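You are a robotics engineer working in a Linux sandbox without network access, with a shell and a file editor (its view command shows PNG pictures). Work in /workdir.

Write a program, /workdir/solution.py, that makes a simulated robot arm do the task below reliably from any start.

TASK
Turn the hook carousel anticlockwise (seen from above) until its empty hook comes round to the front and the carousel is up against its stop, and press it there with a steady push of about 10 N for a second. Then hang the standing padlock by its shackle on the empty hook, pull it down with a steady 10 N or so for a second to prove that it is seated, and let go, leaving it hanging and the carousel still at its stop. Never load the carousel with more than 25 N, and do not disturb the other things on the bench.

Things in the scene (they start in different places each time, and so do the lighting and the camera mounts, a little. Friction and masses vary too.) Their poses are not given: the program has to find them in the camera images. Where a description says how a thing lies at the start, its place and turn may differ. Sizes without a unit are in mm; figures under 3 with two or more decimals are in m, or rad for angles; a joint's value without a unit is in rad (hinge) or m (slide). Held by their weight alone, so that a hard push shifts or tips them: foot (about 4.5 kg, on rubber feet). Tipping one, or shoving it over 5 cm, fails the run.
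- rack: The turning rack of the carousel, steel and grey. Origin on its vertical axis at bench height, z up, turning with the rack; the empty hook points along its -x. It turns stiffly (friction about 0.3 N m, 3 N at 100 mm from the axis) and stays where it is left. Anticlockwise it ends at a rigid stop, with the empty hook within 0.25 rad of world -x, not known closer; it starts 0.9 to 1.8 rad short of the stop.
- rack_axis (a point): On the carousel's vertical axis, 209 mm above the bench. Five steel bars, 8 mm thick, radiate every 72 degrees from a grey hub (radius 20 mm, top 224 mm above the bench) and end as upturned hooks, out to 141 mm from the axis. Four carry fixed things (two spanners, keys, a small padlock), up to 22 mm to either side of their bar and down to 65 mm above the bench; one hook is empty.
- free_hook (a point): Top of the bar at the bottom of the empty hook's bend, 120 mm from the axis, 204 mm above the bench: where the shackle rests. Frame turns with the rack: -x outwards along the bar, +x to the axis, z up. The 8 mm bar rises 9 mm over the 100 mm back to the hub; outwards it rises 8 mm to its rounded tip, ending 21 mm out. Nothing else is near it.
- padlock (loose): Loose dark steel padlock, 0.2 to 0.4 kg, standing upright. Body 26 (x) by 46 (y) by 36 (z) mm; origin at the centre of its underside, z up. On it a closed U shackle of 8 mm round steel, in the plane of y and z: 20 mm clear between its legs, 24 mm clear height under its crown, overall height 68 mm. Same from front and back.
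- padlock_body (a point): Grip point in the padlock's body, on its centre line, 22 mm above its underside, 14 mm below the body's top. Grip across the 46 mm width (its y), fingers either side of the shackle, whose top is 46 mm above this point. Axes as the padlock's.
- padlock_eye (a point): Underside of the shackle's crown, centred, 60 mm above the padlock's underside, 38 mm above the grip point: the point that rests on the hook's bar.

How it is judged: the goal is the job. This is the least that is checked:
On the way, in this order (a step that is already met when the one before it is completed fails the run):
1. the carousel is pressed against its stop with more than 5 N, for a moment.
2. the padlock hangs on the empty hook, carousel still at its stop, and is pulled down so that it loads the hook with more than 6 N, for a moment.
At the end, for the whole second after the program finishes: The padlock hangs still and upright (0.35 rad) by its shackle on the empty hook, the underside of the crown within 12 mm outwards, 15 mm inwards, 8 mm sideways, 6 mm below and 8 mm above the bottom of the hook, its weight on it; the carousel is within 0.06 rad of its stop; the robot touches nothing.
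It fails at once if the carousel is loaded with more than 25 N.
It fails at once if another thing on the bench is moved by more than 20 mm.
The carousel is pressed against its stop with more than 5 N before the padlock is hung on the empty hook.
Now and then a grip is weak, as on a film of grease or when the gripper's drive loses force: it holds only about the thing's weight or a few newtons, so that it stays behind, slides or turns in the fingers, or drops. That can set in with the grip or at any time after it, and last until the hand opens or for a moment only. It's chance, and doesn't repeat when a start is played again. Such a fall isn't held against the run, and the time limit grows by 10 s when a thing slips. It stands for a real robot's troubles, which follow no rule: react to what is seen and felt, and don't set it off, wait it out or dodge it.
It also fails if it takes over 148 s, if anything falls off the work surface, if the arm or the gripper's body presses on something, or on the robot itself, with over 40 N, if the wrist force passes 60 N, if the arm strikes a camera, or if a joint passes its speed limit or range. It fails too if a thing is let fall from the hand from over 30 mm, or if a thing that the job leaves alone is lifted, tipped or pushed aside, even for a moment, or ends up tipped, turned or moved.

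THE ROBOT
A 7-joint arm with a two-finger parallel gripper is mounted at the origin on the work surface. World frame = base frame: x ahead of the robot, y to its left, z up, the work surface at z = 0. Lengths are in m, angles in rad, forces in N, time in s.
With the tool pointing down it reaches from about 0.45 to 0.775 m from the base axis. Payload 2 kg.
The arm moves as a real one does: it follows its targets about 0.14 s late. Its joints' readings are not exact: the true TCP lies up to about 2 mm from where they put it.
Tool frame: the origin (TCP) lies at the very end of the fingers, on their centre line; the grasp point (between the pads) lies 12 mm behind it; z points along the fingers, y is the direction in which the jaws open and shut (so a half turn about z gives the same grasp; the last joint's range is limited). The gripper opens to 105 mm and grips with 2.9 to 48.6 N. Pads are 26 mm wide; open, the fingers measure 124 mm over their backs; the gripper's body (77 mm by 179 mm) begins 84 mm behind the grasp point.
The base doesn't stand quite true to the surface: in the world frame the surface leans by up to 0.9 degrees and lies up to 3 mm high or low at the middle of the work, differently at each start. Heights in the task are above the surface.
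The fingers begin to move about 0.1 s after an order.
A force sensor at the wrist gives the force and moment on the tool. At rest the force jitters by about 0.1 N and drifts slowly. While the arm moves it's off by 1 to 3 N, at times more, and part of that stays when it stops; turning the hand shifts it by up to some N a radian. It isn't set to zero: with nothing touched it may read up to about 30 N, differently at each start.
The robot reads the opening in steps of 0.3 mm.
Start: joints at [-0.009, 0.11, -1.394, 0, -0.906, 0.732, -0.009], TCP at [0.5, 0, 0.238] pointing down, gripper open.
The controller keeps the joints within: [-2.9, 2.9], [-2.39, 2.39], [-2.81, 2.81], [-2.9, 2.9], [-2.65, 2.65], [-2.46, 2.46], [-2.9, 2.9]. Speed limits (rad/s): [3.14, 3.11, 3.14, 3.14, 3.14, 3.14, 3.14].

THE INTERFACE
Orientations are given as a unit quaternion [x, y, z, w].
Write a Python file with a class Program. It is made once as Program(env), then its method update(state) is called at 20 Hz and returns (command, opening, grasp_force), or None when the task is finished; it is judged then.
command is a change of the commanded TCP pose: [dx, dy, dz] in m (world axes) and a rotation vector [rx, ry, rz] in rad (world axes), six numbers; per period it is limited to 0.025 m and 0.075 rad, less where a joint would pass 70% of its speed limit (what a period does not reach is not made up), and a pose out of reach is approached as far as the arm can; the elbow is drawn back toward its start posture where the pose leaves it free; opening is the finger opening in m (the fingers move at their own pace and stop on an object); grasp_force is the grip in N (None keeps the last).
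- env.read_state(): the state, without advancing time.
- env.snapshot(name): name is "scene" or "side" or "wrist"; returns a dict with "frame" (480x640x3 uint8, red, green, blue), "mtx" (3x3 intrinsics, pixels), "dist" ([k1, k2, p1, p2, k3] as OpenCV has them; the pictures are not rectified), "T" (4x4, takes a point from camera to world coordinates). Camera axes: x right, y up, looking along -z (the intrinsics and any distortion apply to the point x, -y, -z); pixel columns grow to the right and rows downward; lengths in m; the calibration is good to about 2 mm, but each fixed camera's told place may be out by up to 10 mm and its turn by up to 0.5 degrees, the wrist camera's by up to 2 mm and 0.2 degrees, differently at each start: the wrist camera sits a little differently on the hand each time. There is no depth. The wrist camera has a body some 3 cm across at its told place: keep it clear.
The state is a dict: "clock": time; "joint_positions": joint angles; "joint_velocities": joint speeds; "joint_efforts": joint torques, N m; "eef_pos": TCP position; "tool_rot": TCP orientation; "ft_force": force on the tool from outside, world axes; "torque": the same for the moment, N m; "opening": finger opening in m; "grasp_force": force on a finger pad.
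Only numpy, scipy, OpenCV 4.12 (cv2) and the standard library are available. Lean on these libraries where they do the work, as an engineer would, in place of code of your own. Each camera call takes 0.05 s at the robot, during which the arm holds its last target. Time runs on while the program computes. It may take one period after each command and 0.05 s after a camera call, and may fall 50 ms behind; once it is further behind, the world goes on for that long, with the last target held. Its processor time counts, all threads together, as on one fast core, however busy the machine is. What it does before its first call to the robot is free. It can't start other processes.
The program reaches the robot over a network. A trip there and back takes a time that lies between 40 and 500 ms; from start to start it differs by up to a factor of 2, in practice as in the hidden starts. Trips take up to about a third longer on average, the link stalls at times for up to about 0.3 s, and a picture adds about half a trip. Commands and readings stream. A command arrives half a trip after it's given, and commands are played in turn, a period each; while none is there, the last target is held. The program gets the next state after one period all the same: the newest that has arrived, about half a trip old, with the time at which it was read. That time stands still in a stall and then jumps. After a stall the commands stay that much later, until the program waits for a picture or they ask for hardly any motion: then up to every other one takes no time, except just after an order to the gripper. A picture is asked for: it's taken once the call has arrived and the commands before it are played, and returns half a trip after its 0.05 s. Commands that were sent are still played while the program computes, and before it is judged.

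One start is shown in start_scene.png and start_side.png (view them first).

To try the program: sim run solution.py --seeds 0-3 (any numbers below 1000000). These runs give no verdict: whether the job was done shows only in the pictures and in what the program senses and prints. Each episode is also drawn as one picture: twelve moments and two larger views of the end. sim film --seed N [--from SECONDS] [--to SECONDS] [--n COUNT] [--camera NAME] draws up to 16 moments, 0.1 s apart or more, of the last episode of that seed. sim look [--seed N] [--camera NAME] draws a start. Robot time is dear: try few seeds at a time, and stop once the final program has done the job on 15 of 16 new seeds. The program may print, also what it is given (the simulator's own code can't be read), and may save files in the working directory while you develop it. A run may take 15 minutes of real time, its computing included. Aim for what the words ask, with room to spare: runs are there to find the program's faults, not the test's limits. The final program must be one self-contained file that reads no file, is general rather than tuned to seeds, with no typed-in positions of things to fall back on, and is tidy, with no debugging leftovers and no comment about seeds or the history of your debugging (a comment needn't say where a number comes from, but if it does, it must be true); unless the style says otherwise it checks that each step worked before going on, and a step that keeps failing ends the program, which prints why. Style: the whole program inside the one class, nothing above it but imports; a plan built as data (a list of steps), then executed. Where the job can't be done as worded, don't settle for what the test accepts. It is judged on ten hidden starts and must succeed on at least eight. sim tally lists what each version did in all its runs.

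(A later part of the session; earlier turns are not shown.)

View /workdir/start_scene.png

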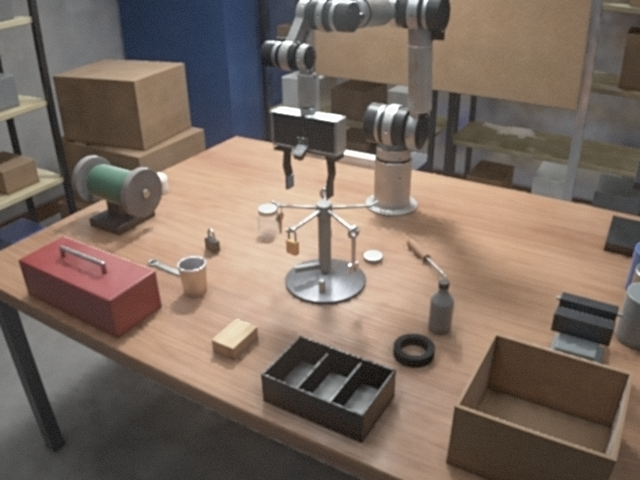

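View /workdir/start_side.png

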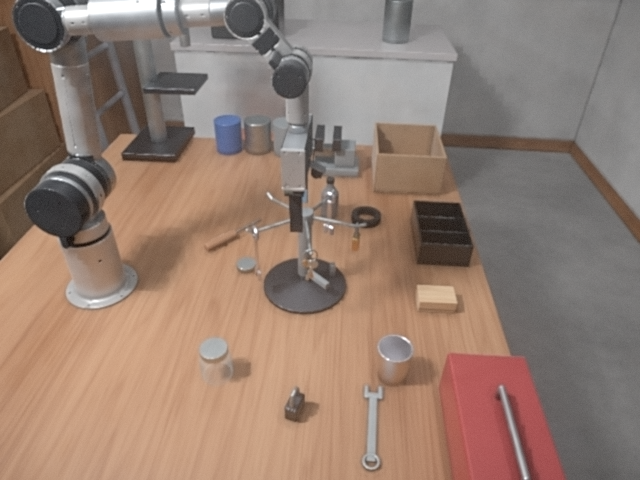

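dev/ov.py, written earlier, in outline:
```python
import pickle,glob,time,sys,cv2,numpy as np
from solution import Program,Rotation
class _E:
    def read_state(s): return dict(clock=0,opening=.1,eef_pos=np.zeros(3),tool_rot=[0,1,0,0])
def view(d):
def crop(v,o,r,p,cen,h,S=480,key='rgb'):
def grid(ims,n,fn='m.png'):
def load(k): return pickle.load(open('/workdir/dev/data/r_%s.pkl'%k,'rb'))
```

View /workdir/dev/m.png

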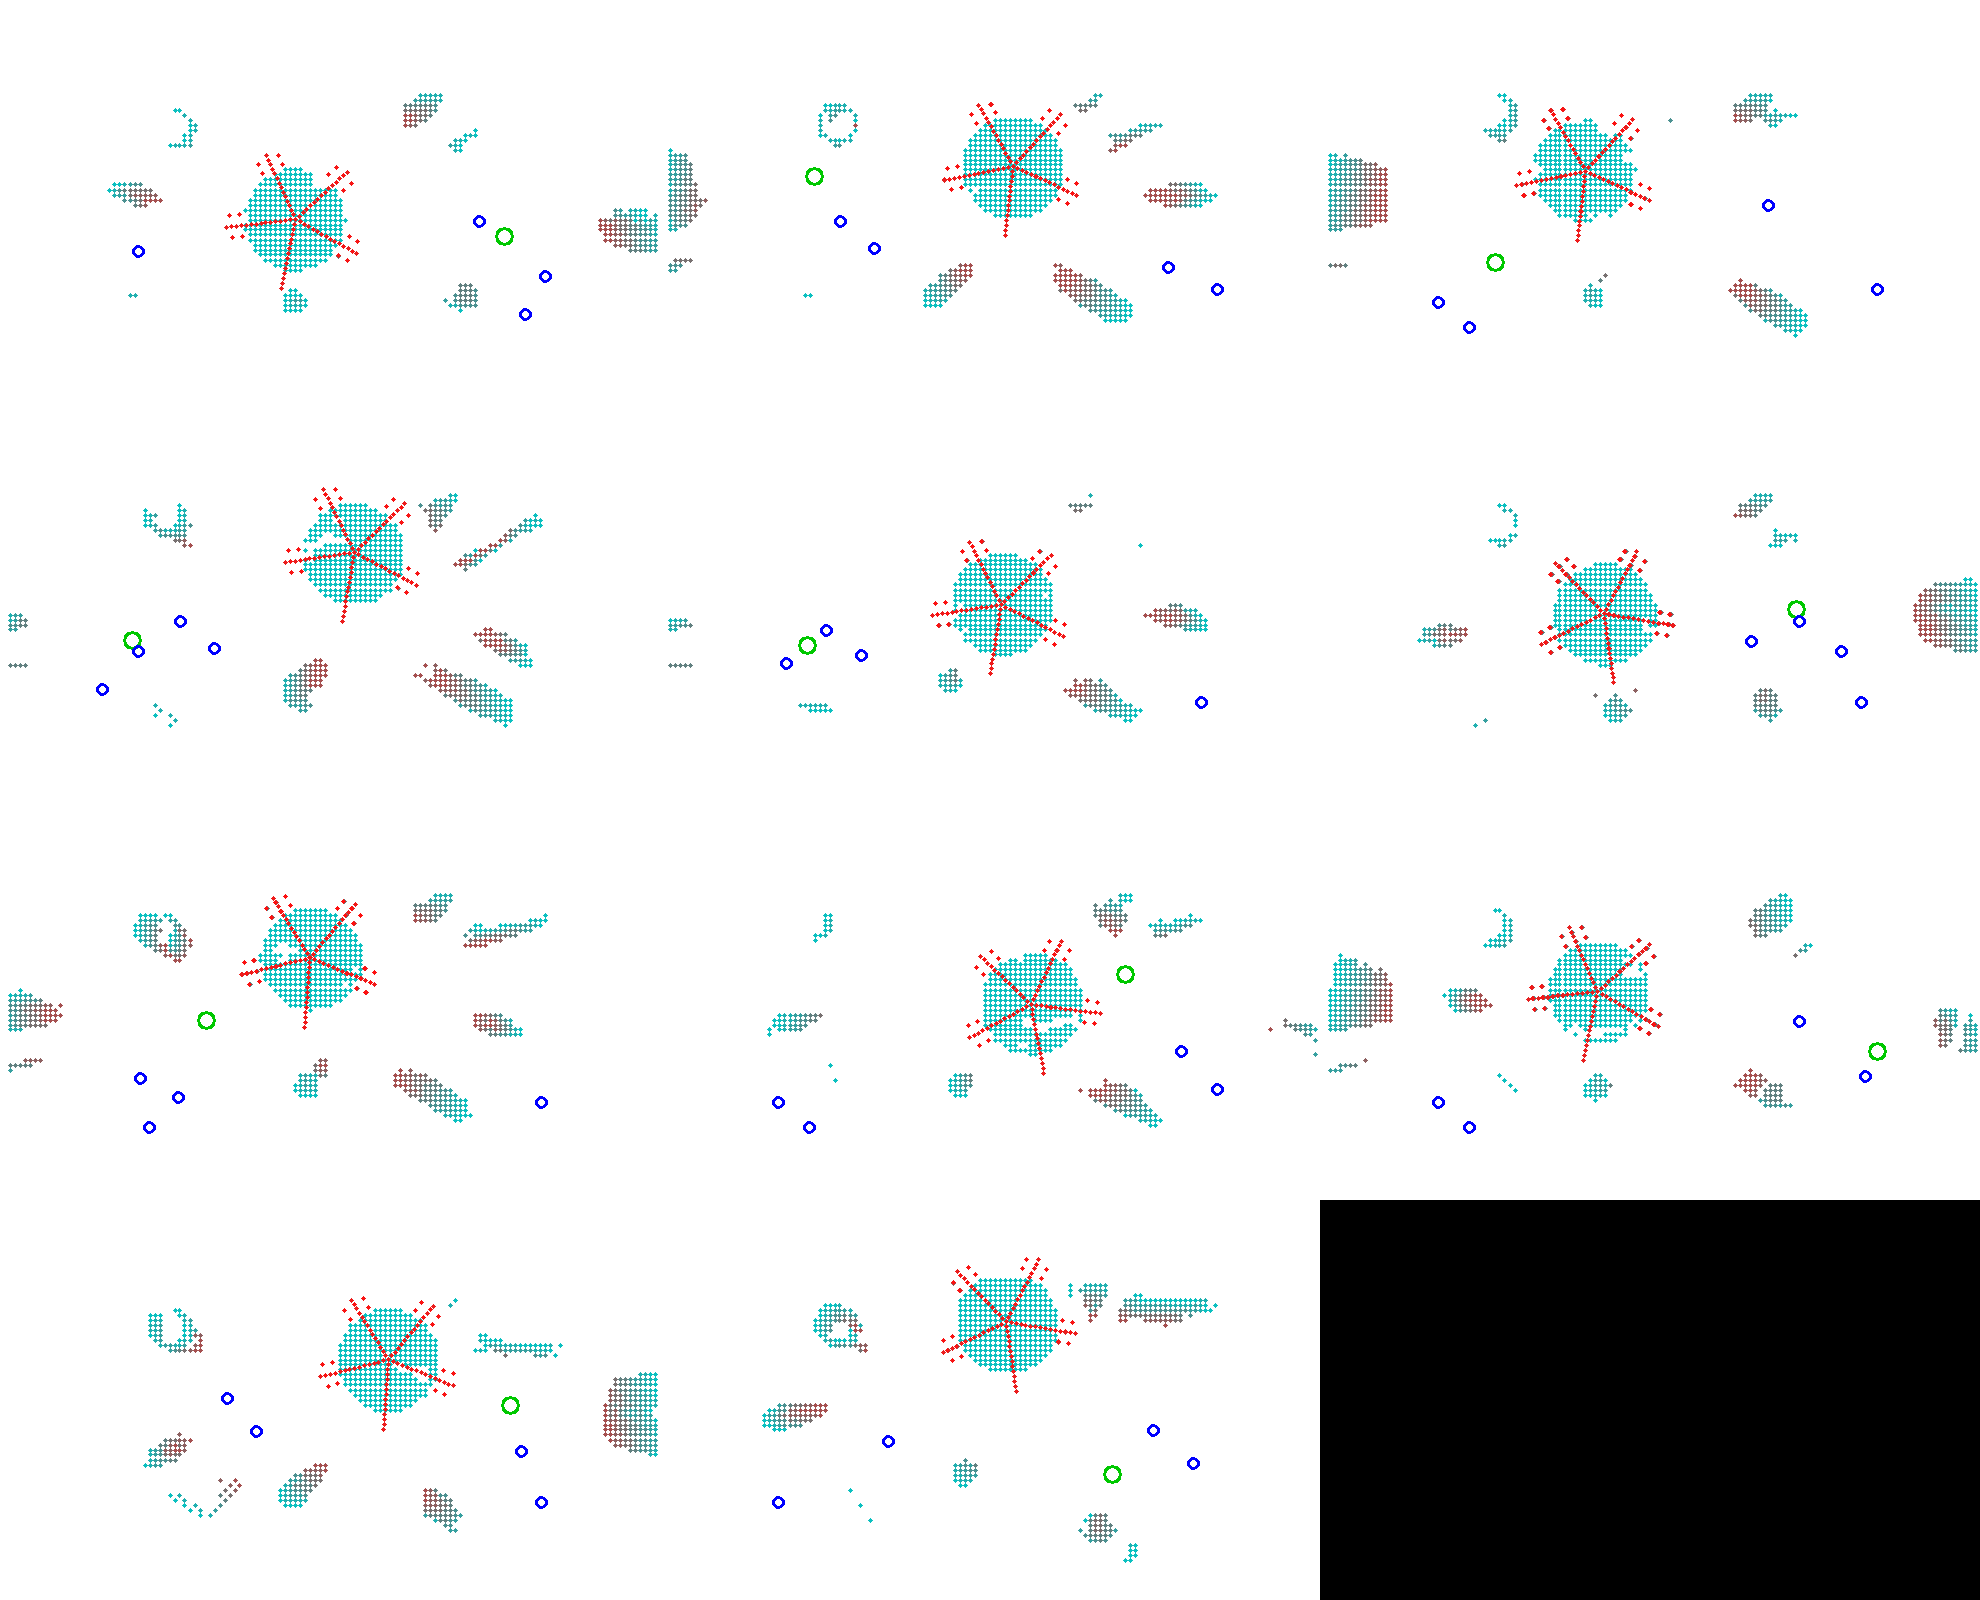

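```bash
cd /workdir/dev; cat > t14.py <<'E'
from ov import *
np.set_printoptions(precision=1)
S4=V.SHACKLE; S3=((-0.014, 0.036), (-0.014, 0.056), (-0.006, 0.064),(0.006, 0.064), (0.014, 0.056), (0.014, 0.036))
S5=tuple((y,z+(.002 if z>.04 else 0)) for y,z in S4)
D=[]
for f in sorted(glob.glob('data/r_*')):
    sh,log,notes=pickle.load(open(f,'rb'))
    g=lambda tag:[d for t,d,s in sh if t==tag]
    F=g('find padlock')[-2:] if '136187' not in f else g('find padlock')[:2]; R,p=[n for n in notes if n[0]=='pick'][-1][3]; r,c=note(notes,'pick')[2]
    r,c,s=V.fit_rack([view(d) for d in g('measure hook')[:2]],V.yaw_of(r),c)
    gz=[l for l in log if l[2]=='pick' and l[0]['grasp_force']>30 and l[0]['eef_pos'][2]<.03][0][0]['eef_pos'][2]
    L=[l[0] for l in log if l[2]=='pull']
    if not L: z=.0074+.0003
    else:
        f0=L[0]['ft_force'][2]; s=[x for x in L if x['ft_force'][2]>f0+2][0]; q=r.T@(s['eef_pos']-c)
        z=gz+(.204+np.interp(q[0],[.1,.12,.13],[.002,0,.005])-q[2])-.058
    D.append((F,g('survey')[:2]+g('measure hook')[:2],R,p,z))
print('truth',np.array([d[-1] for d in D])*1e3)
for K in (.5,.75,1.):
  V.BLUE_SHARE={'rack':1.,'padlock':K}
  VS=[([view(x) for x in F],[view(x) for x in G]) for F,G,*_ in D]
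  for nm,S,bev in (('S4',S4,.002),('S3',S3,.002),('S5',S5,.002),('S4',S4,.003)):
    V.SHACKLE=S; V.BEVEL=bev
    for allv in (0,1):
        o=np.array([(lambda x:(x[1][2]-z,x[2]))(V.fit(a+b*allv,'padlock',R,p*[1,1,0]+[0,0,.002],[.01,.01,.01,.005,.005,.2],(6,4,3,2,1.5))) for (a,b),(F,G,R,p,z) in zip(VS,D)])
        print(K,nm,bev,allv,o[:,0]*1e3,'mean %.1f sd %.2f score %.3f'%(o[:,0].mean()*1e3,o[:,0].std()*1e3,o[:,1].mean()))
E
python3 t14.py
```

```text
truth [-3.7  2.3  7.7  5.4  2.7  3.8  5.3  5.5  1.6  0.5  2.7]
0.5 S4 0.002 0 [-1.4  1.9 -4.4 -1.  -1.1  1.  -2.2 -3.4 -1.4 -0.7  0.8] mean -1.1 sd 1.78 score 0.556
0.5 S4 0.002 1 [-0.7 -2.  -3.8 -0.9 -1.   0.7 -2.2 -3.7 -0.7 -0.9  1.4] mean -1.3 sd 1.52 score 0.581
0.5 S3 0.002 0 [-1.7  1.9 -4.4 -1.2 -1.2  0.7 -2.2 -3.1 -1.1 -1.1  0.4] mean -1.2 sd 1.66 score 0.550
0.5 S3 0.002 1 [-1.  -2.5 -3.9 -1.5 -1.   0.5 -2.2 -3.7 -0.6 -1.   1.2] mean -1.4 sd 1.50 score 0.574
0.5 S5 0.002 0 [-1.5  1.7 -4.6 -1.5 -1.   0.6 -2.1 -3.3 -1.5 -1.4  0.4] mean -1.3 sd 1.69 score 0.551
0.5 S5 0.002 1 [-1.1 -0.3 -3.9 -1.6 -0.8  0.4 -2.3 -3.8 -0.8 -1.2  1.2] mean -1.3 sd 1.49 score 0.578
0.5 S4 0.003 0 [-0.8  1.4 -3.9 -0.9 -1.4  0.7 -1.9 -3.1 -1.  -0.9  0.8] mean -1.0 sd 1.53 score 0.585
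0.5 S4 0.003 1 [-0.8 -1.8 -3.8 -0.6 -1.1  0.5 -2.4 -3.3 -0.4 -0.9  1.4] mean -1.2 sd 1.47 score 0.611
0.75 S4 0.002 0 [-1.3  2.3 -0.4 -0.5 -1.6  1.  -2.2 -2.8 -1.2 -0.6  1.4] mean -0.5 sd 1.48 score 0.567
0.75 S4 0.002 1 [-0.8  0.6 -1.5 -0.8 -1.7  0.7 -2.  -3.1 -0.5 -0.8  1.8] mean -0.7 sd 1.33 score 0.591
0.75 S3 0.002 0 [-1.5  1.8 -0.3 -0.9 -1.4  0.5 -2.2 -2.9 -1.  -1.   0.8] mean -0.7 sd 1.31 score 0.560
0.75 S3 0.002 1 [-1.   0.2 -1.9 -1.4 -1.4  0.5 -2.1 -3.3 -0.5 -1.   1.5] mean -0.9 sd 1.26 score 0.584
0.75 S5 0.002 0 [-1.4  1.3 -0.7 -1.2 -1.3  0.3 -2.2 -3.1 -1.3 -1.5  0.7] mean -0.9 sd 1.21 score 0.563
0.75 S5 0.002 1 [-1.2 -0.1 -2.3 -1.6 -1.6  0.4 -2.2 -3.5 -0.7 -1.2  1.4] mean -1.1 sd 1.29 score 0.588
0.75 S4 0.003 0 [-0.8  1.8 -0.7 -0.5 -1.3  0.9 -1.8 -2.7 -0.9 -0.8  1.1] mean -0.5 sd 1.26 score 0.593
0.75 S4 0.003 1 [-0.8  0.4 -1.4 -0.4 -1.3  0.6 -2.2 -2.9 -0.1 -0.9  1.8] mean -0.7 sd 1.25 score 0.620
1.0 S4 0.002 0 [-0.2  0.4 -0.4  0.6 -2.2 -0.1 -2.  -3.1 -1.5 -1.4  0.9] mean -0.8 sd 1.23 score 0.564
1.0 S4 0.002 1 [-1.4  0.7 -1.  -0.2 -1.9 -0.2 -2.2 -2.7 -0.7 -1.5  1.9] mean -0.8 sd 1.28 score 0.578
1.0 S3 0.002 0 [ 0.  -0.6 -0.4 -0.  -1.8 -0.5 -2.  -3.2 -1.6 -1.6  0.7] mean -1.0 sd 1.08 score 0.559
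1.0 S3 0.002 1 [-1.5 -0.3 -1.3 -0.8 -1.6 -0.5 -2.5 -3.  -1.3 -1.6  1.5] mean -1.2 sd 1.13 score 0.571
1.0 S5 0.002 0 [-0.3 -1.1 -1.  -0.2 -2.5 -1.  -2.3 -3.6 -1.8 -2.4  0.1] mean -1.5 sd 1.10 score 0.565
1.0 S5 0.002 1 [-1.8 -0.9 -1.9 -0.9 -2.2 -0.8 -2.8 -3.5 -1.3 -1.9  1.1] mean -1.5 sd 1.15 score 0.577
1.0 S4 0.003 0 [ 1.3  0.2 -0.7  0.5 -2.  -0.3 -2.2 -3.1 -1.  -1.4  0.8] mean -0.7 sd 1.30 score 0.587
1.0 S4 0.003 1 [-1.3  0.5 -1.1 -0.  -1.6 -0.3 -2.3 -2.7 -0.3 -1.5  1.9] mean -0.8 sd 1.26 score 0.600
```

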